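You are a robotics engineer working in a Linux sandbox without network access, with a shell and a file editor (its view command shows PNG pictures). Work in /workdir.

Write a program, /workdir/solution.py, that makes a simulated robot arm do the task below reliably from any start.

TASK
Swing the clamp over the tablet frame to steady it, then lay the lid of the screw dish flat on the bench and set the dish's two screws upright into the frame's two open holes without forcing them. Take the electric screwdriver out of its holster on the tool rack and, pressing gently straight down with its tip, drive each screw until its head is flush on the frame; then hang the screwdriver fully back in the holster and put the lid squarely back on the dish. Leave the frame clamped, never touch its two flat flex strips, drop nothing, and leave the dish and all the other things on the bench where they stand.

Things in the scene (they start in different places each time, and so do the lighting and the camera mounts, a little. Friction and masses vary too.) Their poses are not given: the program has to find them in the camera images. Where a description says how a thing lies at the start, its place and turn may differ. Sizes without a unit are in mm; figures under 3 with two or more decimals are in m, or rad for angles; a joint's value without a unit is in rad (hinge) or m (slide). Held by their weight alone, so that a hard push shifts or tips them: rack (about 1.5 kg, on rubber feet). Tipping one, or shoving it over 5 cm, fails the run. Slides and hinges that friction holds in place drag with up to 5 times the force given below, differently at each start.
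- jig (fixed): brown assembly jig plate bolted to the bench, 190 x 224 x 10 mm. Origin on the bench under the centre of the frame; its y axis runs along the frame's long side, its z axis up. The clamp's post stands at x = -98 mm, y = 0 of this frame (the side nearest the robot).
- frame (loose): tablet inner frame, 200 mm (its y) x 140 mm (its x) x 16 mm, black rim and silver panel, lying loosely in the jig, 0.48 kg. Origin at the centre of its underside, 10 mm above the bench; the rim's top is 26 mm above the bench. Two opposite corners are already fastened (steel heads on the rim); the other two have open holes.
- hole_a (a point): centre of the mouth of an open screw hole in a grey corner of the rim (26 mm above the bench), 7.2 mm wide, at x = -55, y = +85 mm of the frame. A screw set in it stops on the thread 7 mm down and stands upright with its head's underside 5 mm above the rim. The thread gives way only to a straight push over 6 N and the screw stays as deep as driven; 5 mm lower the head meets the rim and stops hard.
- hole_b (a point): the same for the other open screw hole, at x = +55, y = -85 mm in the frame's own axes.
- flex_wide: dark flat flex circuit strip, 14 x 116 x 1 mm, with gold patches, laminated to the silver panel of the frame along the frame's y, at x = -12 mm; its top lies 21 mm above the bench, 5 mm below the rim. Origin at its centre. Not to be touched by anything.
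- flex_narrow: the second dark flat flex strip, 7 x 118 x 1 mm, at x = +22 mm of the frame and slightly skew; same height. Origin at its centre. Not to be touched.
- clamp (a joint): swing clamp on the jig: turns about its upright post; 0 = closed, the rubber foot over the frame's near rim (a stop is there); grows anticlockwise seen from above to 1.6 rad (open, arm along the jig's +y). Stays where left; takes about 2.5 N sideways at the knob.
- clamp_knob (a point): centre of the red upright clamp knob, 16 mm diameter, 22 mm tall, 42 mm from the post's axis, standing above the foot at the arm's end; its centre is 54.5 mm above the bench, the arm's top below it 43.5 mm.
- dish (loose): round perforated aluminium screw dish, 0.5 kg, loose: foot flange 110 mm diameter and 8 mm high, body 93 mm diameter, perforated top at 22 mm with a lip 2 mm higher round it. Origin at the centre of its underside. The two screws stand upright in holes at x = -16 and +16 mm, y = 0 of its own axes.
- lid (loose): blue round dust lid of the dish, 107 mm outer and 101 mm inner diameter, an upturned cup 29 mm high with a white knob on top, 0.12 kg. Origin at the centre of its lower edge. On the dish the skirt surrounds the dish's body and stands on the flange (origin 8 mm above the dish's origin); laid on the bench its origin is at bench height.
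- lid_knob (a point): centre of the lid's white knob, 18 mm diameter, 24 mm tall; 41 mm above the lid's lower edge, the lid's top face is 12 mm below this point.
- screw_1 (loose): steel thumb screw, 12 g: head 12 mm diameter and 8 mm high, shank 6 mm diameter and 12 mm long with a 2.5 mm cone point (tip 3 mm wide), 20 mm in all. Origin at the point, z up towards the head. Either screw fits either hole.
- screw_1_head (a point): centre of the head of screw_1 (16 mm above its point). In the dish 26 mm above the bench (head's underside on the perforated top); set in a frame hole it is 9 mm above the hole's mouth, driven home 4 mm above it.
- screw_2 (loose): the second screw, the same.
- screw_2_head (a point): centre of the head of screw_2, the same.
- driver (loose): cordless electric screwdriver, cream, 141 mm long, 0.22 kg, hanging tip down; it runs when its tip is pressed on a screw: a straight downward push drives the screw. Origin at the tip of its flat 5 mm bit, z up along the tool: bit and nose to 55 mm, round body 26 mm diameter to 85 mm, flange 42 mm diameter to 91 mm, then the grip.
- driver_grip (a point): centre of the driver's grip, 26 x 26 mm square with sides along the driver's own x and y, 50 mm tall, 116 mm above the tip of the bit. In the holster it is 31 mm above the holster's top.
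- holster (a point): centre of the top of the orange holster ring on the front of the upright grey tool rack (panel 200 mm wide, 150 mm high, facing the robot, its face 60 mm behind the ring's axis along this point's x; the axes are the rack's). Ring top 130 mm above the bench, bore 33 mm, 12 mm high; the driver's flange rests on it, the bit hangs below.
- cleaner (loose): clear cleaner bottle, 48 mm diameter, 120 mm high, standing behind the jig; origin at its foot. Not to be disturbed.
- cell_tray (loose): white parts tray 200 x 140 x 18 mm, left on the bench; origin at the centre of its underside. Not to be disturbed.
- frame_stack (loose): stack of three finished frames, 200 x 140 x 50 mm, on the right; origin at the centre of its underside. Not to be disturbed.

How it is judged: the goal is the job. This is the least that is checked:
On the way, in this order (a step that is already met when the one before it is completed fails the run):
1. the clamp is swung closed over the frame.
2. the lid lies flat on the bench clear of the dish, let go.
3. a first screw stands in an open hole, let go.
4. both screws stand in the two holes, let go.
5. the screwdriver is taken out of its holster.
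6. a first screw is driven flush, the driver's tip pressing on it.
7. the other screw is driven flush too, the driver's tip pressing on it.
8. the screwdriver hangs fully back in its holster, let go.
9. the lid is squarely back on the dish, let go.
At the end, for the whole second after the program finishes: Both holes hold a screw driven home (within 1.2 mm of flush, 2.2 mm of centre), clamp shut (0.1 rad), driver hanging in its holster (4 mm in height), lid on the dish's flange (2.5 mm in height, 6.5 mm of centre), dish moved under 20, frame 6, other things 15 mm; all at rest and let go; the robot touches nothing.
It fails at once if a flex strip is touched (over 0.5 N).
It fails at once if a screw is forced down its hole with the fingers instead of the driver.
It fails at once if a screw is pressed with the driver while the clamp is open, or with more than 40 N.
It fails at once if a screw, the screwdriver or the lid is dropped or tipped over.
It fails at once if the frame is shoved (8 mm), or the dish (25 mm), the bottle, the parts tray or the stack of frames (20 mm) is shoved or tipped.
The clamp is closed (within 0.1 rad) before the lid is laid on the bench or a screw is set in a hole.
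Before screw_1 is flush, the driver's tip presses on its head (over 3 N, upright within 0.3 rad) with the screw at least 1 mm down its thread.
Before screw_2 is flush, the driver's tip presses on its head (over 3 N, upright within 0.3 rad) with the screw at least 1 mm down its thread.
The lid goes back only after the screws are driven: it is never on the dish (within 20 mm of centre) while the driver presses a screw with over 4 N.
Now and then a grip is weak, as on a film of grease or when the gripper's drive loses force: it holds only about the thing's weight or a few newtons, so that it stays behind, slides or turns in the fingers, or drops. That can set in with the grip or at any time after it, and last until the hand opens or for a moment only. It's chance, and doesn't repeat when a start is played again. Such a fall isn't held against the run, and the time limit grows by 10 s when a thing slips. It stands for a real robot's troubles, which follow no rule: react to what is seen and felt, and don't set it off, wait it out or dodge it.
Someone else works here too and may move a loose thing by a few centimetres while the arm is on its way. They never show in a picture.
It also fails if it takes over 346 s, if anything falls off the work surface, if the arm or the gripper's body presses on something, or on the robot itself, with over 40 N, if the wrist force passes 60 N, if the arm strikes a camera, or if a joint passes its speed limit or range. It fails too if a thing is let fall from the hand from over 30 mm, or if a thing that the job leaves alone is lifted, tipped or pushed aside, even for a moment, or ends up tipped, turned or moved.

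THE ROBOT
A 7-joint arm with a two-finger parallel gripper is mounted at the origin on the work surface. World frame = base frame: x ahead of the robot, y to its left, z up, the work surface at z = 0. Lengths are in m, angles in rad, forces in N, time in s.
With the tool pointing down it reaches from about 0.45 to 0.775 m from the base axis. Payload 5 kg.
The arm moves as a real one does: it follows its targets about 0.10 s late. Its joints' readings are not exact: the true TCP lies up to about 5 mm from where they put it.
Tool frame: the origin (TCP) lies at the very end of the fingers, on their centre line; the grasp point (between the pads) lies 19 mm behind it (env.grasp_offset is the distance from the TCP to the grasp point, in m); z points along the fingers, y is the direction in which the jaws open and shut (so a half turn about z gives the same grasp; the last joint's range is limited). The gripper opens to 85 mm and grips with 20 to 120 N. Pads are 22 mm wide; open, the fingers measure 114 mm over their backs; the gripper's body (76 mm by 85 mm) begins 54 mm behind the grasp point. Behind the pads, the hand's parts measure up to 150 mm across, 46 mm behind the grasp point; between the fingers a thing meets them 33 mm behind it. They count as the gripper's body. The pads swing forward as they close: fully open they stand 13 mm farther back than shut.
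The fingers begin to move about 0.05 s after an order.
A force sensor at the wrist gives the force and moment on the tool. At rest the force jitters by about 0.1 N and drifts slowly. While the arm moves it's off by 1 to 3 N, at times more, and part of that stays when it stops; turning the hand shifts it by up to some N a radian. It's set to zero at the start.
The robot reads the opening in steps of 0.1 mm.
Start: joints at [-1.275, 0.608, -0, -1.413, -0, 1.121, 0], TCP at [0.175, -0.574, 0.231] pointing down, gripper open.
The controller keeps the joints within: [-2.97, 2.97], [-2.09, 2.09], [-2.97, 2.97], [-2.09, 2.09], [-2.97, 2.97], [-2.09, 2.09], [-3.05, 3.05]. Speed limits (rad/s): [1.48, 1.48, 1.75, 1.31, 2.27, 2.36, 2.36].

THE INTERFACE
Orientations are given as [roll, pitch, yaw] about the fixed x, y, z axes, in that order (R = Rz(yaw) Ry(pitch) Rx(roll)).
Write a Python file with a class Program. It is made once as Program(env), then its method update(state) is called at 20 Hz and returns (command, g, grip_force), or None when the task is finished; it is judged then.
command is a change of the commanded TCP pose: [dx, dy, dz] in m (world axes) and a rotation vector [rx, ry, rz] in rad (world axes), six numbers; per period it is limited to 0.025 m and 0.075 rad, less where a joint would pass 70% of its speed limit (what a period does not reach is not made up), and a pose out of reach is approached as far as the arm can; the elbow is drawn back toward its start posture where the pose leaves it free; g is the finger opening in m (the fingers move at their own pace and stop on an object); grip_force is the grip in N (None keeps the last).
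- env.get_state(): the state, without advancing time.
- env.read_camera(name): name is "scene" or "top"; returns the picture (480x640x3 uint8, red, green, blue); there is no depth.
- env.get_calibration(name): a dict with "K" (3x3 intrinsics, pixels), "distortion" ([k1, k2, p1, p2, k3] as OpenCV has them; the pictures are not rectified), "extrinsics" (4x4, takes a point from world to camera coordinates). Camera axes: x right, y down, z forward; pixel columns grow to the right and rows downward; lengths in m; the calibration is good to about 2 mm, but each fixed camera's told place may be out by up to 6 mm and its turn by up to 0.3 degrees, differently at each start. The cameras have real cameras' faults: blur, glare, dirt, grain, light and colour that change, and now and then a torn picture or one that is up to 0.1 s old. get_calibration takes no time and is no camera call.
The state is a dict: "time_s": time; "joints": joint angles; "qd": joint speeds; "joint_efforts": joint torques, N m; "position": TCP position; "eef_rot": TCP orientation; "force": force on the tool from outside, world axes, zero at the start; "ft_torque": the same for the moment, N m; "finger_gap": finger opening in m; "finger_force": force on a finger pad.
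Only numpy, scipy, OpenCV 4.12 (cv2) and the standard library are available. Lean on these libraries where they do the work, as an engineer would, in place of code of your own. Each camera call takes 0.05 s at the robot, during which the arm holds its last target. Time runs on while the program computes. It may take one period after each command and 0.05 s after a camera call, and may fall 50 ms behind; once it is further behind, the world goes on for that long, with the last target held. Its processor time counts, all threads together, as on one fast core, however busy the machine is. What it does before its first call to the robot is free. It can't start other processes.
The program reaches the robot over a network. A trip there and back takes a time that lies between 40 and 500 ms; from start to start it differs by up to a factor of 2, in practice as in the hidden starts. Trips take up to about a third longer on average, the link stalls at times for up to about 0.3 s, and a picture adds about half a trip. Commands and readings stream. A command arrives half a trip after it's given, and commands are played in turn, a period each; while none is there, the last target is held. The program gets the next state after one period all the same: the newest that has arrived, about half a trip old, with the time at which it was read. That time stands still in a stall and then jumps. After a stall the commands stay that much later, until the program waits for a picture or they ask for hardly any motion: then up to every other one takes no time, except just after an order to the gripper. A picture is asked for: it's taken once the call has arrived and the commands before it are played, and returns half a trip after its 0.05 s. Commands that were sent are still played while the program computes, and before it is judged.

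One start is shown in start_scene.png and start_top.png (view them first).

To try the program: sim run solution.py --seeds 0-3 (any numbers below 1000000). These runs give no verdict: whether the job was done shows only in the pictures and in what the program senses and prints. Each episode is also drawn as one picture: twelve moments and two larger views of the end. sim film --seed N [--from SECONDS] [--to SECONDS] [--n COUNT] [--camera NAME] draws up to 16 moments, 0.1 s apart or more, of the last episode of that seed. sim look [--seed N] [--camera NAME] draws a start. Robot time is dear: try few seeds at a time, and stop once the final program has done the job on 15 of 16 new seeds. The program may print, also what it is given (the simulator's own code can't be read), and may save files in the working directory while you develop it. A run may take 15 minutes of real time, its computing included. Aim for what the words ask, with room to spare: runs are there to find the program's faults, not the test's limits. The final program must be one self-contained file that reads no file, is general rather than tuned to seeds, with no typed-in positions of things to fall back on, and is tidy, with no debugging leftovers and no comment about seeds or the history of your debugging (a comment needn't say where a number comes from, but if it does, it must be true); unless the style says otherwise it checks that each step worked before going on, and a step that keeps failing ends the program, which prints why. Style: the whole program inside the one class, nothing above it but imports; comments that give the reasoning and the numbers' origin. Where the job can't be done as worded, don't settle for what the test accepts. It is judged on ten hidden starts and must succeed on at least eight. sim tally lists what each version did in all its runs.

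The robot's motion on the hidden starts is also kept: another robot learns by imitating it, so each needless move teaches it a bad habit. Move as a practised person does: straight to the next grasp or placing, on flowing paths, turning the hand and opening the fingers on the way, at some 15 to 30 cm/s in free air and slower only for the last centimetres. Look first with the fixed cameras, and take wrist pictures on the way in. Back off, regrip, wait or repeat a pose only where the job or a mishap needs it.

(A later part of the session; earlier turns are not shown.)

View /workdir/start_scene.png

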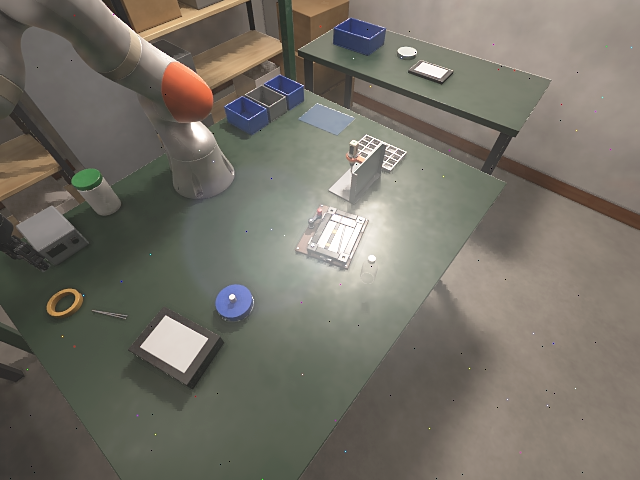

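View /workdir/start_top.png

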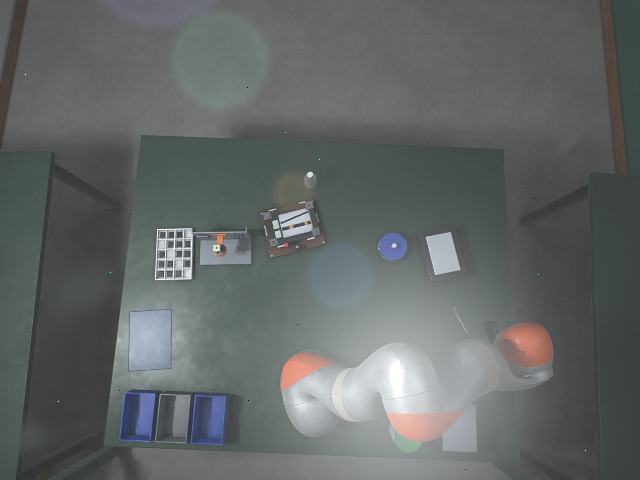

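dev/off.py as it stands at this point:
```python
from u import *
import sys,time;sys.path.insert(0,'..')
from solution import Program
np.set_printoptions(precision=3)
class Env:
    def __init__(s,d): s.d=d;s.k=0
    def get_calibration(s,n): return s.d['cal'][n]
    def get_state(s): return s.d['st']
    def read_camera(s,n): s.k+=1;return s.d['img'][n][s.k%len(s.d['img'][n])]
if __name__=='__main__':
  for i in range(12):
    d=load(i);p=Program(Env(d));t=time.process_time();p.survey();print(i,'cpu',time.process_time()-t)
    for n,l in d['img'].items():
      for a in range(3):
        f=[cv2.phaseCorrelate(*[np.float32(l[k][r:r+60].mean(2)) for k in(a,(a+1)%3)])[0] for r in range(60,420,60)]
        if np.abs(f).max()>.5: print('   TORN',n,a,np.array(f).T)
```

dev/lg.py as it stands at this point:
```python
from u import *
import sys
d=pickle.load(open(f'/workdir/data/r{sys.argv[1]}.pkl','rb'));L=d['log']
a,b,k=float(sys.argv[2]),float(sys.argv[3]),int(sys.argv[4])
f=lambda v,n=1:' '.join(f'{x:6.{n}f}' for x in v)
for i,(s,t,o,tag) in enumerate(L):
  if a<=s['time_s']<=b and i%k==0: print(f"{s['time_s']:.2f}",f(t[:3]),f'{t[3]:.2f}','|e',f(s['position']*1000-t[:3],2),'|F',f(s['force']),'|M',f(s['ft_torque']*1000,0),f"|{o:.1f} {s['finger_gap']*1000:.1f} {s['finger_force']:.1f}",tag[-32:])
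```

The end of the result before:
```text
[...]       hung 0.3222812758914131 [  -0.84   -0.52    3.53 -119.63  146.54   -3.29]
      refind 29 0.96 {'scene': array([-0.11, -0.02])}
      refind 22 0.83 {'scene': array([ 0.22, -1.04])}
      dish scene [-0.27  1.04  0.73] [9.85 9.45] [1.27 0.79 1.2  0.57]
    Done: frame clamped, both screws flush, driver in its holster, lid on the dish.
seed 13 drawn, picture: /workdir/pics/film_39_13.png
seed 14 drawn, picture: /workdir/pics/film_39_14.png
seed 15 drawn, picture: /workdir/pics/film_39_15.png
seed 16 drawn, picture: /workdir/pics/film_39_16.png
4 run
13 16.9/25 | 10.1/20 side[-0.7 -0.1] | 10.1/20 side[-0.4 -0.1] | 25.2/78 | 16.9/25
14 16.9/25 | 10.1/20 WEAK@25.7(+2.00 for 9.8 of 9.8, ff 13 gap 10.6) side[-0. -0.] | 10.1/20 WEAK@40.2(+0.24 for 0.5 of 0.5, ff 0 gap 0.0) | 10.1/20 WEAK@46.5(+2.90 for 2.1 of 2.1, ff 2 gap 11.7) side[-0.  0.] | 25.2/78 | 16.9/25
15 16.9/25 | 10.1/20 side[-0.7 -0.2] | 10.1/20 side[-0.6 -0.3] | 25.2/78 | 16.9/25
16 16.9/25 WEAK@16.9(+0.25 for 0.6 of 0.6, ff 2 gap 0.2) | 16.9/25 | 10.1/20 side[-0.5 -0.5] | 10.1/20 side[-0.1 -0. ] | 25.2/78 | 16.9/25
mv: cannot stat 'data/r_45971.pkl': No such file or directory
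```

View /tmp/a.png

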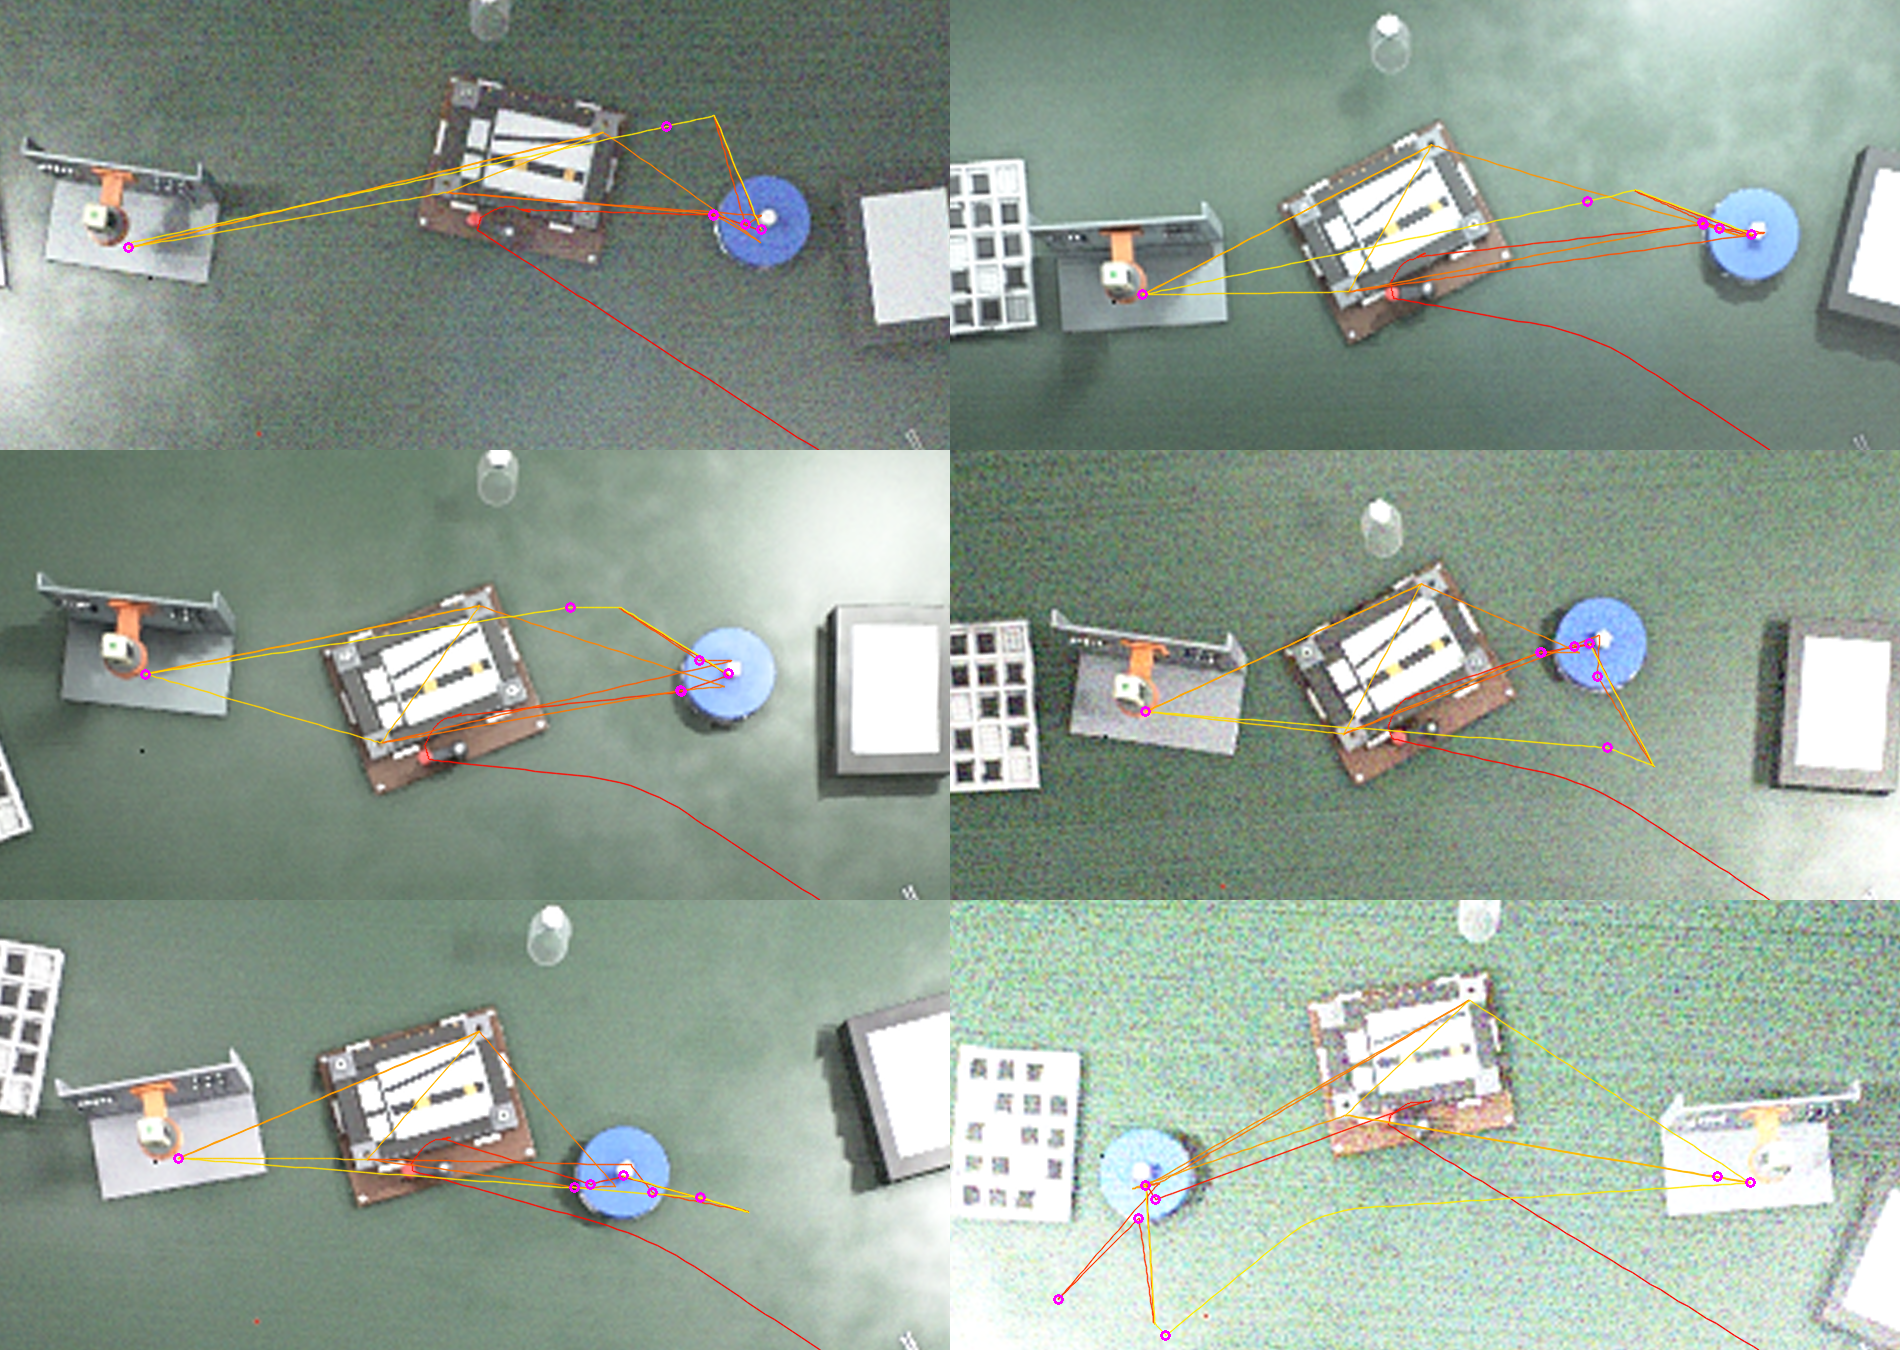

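```bash
cd /workdir/dev; python3 - <<'E'
from off import *
o=[]
for s in(13,5):
  d=pickle.load(open(f'../data/r{s}.pkl','rb'))
  for n,i,t,op,im,_,w in d['pics'][3:]:
    if 'survey' in w or 'driver' in w:
      c=proj(d['cal'][n],np.r_[next(iter(d['vars']['rack'].values()))[:2],100]/1000).astype(int);h=50
      o.append(cv2.resize(im[c[1]-h:c[1]+h,c[0]-h:c[0]+h],(600,600),interpolation=cv2.INTER_CUBIC))
save('/tmp/a.png',grid(o,3))
import glob
for f in glob.glob('../data/r[0-9]*.pkl'):
  d=pickle.load(open(f,'rb'))
  for n in('top','scene'):
    P=[q for q in d['pics'] if q[0]==n];G=[np.float32(q[4].mean(2)) for q in P]
    for k,g in enumerate(G):
      r=np.array([cv2.phaseCorrelate(G[0][a:a+60,330:630].copy(),g[a:a+60,330:630].copy(),cv2.createHanningWindow((300,60),5))[0] for a in range(20,400,45)])
      if (abs(r).max(1)>.7).sum()>1: print(f,n,k,P[k][6],r.T.round(1))
E
python3 lg.py 14 25 36 10
```

View /tmp/a.png

```text
../data/r14.pkl top 2 work/look [[  0.8  -0.    0.2   0.    0.1   0.    1.5 -38.8  -0.3]
 [  0.3  -0.   -0.1  -0.1   0.1   0.2  -1.1 -12.4   0.1]]
../data/r15.pkl top 2 work/look [[  0.   -0.1   0.1   0.    0.3   0.   -0.1 -61.3   0.8]
 [ -0.1   0.   -0.   -0.1   0.2  -0.1   0.5  -8.2  -0.8]]
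../data/r6.pkl top 2 work/insist/cover_dish/look [[ -0.    1.4  -0.6  -0.2  -0.    0.1  -0.  -49.6  -0.4]
 [  0.1  -0.3  -0.1   0.1   0.   -0.6   0.   -4.1  -0. ]]
../data/r13.pkl top 2 work/look [[ -1.1   7.    0.    0.2   0.3   0.   -0.2 -39.   -0.2]
 [  0.5  -1.9   0.3  -0.1  -0.3   0.   -0.  -13.    0.1]]
../data/r16.pkl top 2 work/look [[ -0.7   0.8  -0.1  -0.2   0.1  -0.    0.2 -41.   -0.3]
 [  0.    0.    0.    0.1  -0.1  -0.    0.2  -4.5   0.5]]
../data/r1.pkl top 2 work/insist/cover_dish/look [[  0.   -0.1  -0.1  -0.1  -0.   -0.    2.2 -39.3   0. ]
 [  0.   -0.    0.   -0.   -0.    0.   -0.1  -5.   -0. ]]
../data/r8.pkl top 2 work/work/insist/cover_dish/cover_dish/go_to_lid/stand_aside/stand_aside/look [[  0.8   0.   -0.   -0.   -0.1  -0.4   4.  143.9   0.1]
 [ -0.2   0.   -0.    0.    0.4   0.8   2.3   5.6  -0. ]]
../data/r8.pkl top 3 work/work/insist/cover_dish/cover_dish/go_to_lid/stand_aside/stand_aside/look [[ -0.1   0.   -0.1  -0.   -0.1  -0.2   6.2 140.9   0.1]
 [  0.    0.    0.    0.    0.4   0.8  -1.9   8.3  -0.1]]
../data/r8.pkl top 4 work/work/insist/cover_dish/cover_dish/insist/lay_lid_aside/lay_lid_aside/go_to_lid/stand_aside/stand_aside/look [[ -1.4   0.    0.    0.   -0.2  -0.4   0.  -62.4   0. ]
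 [  0.1   0.    0.    0.    0.7   0.7  -0.7  -8.2  -0.1]]
../data/r8.pkl top 5 work/work/insist/cover_dish/cover_dish/insist/lay_lid_aside/lay_lid_aside/go_to_lid/stand_aside/stand_aside/look [[ -0.7  -0.7   0.1  -0.1  -0.1  -0.5  -0.2 -41.1  -0.1]
 [  0.1   0.   -0.    0.    0.7   1.4  -0.6  -7.1  -0.3]]
../data/r8.pkl top 6 work/look [[ -1.4  -0.   -0.   -0.    0.   -0.4  -0.2 -62.6  -0.1]
 [  0.4  -0.1  -0.    0.1   0.   -2.3  -0.5  -8.   -0.3]]
../data/r9.pkl top 1 work/work/survey/look [[ 0.1 -0.2 -1.5  2.6  0.1 -0.2  0.  -0.1 -0.1]
 [ 0.3 -0.5 -0.1 -1.7 -0.1  0.1  0.1 -0.  -0.1]]
../data/r9.pkl top 2 work/work/insist/set_screw/take_screw/find_screws/find/stand_aside/stand_aside/look [[  0.2   0.1  -0.    0.2   0.    0.1   0.  -60.1  -0.1]
 [ -0.1   0.    0.1  -0.    0.1   0.    0.   -5.1  -0.9]]
../data/r9.pkl top 3 work/work/insist/set_screw/take_screw/find_screws/find/stand_aside/stand_aside/look [[-0.1  0.4  0.  -0.1 -0.1 -0.1 -0.5 -8.6 -0. ]
 [ 0.2 -1.   0.  -0.2  0.   0.1  0.   3.4 -0.5]]
../data/r9.pkl top 4 work/look [[  0.   -0.2   0.1  -0.8  -0.    0.2  -0.1 -38.    0.1]
 [  0.   -0.7  -0.    0.9   0.1  -0.1   0.4  -6.6  -0.4]]
25.38  500.6 -125.2   94.0 0.69 |e  11.54 -79.16   0.02 |F   -0.1   -1.3   -2.0 |M    -12      1     -9 |0.0 10.1 19.6 work/insist/set_screw/carry
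25.88  487.0  -29.5   94.0 0.60 |e   5.72 -38.29   0.01 |F    0.6    1.3    0.1 |M     47     17    -23 |0.0 10.6 13.3 work/insist/set_screw/carry/hold
26.38  484.1   -8.7   94.0 0.58 |e   2.94 -20.74   0.01 |F    1.0   -0.0   -0.2 |M    -28     11    -19 |0.0 10.6 13.3 work/insist/set_screw/carry
26.88  470.6   86.3   87.7 0.48 |e   6.89 -46.80   6.34 |F    0.2   -0.5    0.2 |M     43     14     -5 |0.0 10.6 13.3 work/insist/set_screw/carry
27.38  469.9   91.5   47.8 0.48 |e   0.04  -0.06  13.07 |F    1.5    0.2   -1.4 |M     -8     19    -13 |0.0 10.6 13.3 insist/set_screw/enter_hole/feel
27.88  469.9   91.5   47.0 0.48 |e  -0.01   0.01   0.48 |F    0.3    0.4   -0.1 |M    -10     13     -8 |0.0 10.6 13.3 insist/set_screw/enter_hole/feel
28.38  469.9   91.5   46.1 0.48 |e  -0.01  -0.00   0.48 |F    0.3    0.5    0.0 |M     -6     15     -8 |0.0 10.6 13.3 insist/set_screw/enter_hole/feel
28.88  469.9   91.5   45.3 0.48 |e  -0.01   0.02   0.48 |F    0.5    0.1   -0.1 |M     -6     13    -10 |0.0 10.6 13.3 insist/set_screw/enter_hole/feel
29.38  469.9   91.5   44.5 0.48 |e   0.00   0.01   0.48 |F    0.6    0.2   -0.3 |M     -6     12    -17 |0.0 10.6 13.3 insist/set_screw/enter_hole/feel
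29.88  469.9   91.5   43.6 0.48 |e  -0.01   0.00   0.48 |F    0.5    0.2    0.1 |M     -3     22    -10 |0.0 10.6 13.3 insist/set_screw/enter_hole/feel
30.36  469.9   91.5   42.8 0.48 |e  -0.00   0.00   0.51 |F    0.4    0.4    0.0 |M     -5     12    -13 |0.0 10.6 13.3 insist/set_screw/enter_hole/feel
30.88  469.9   91.5   42.0 0.48 |e  -0.00   0.00   0.48 |F    0.6    0.3    0.1 |M     -2     20    -18 |0.0 10.6 13.3 insist/set_screw/enter_hole/feel
31.38  469.9   91.5   41.1 0.48 |e   0.01  -0.00   0.49 |F    0.7    0.4   -0.0 |M     -6     20    -12 |0.0 10.6 13.3 insist/set_screw/enter_hole/feel
31.87  469.9   91.5   40.3 0.48 |e  -0.01   0.01   0.49 |F    0.8    0.5    0.0 |M      4     19    -16 |0.0 10.6 13.3 insist/set_screw/enter_hole/feel
32.38  469.9   91.5   39.5 0.48 |e   0.00  -0.00   0.48 |F    0.6    0.6    0.1 |M     -5     15    -14 |0.0 10.6 13.3 insist/set_screw/enter_hole/feel
32.87  469.9   91.5   38.6 0.48 |e   0.00  -0.00   0.50 |F    0.6    0.6   -0.4 |M     -9     14    -14 |0.0 10.6 13.3 insist/set_screw/enter_hole/feel
33.36  469.9   91.5   37.8 0.48 |e   0.01   0.01   0.51 |F    0.5    0.4   -0.7 |M    -18     10    -11 |0.0 10.6 13.3 insist/set_screw/enter_hole/feel
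33.87  469.9   91.5   37.0 0.48 |e   0.00  -0.00   0.49 |F    0.4    0.1   -0.7 |M    -10      5      1 |0.0 10.6 13.3 insist/set_screw/enter_hole/feel
34.37  469.9   91.5   36.1 0.48 |e   0.00  -0.01   0.49 |F    0.5    0.2   -0.1 |M    -14     14    -10 |0.0 10.6 13.3 insist/set_screw/enter_hole/feel
34.88  469.9   91.5   35.3 0.48 |e  -0.00   0.00   0.49 |F    0.7    0.2   -0.4 |M    -15     23    -17 |0.0 10.6 13.3 insist/set_screw/enter_hole/feel
35.37  469.9   91.5   34.5 0.48 |e  -0.01  -0.00   0.49 |F    0.7    0.1   -0.4 |M    -18     13    -15 |0.0 10.6 13.3 insist/set_screw/enter_hole/feel
35.88  469.9   91.5   42.1 0.48 |e   0.00   0.01  -7.68 |F    0.7    0.0   -0.2 |M     -5     18    -12 |26.0 25.9 0.0 t_screw/take_screw/approach/move
```

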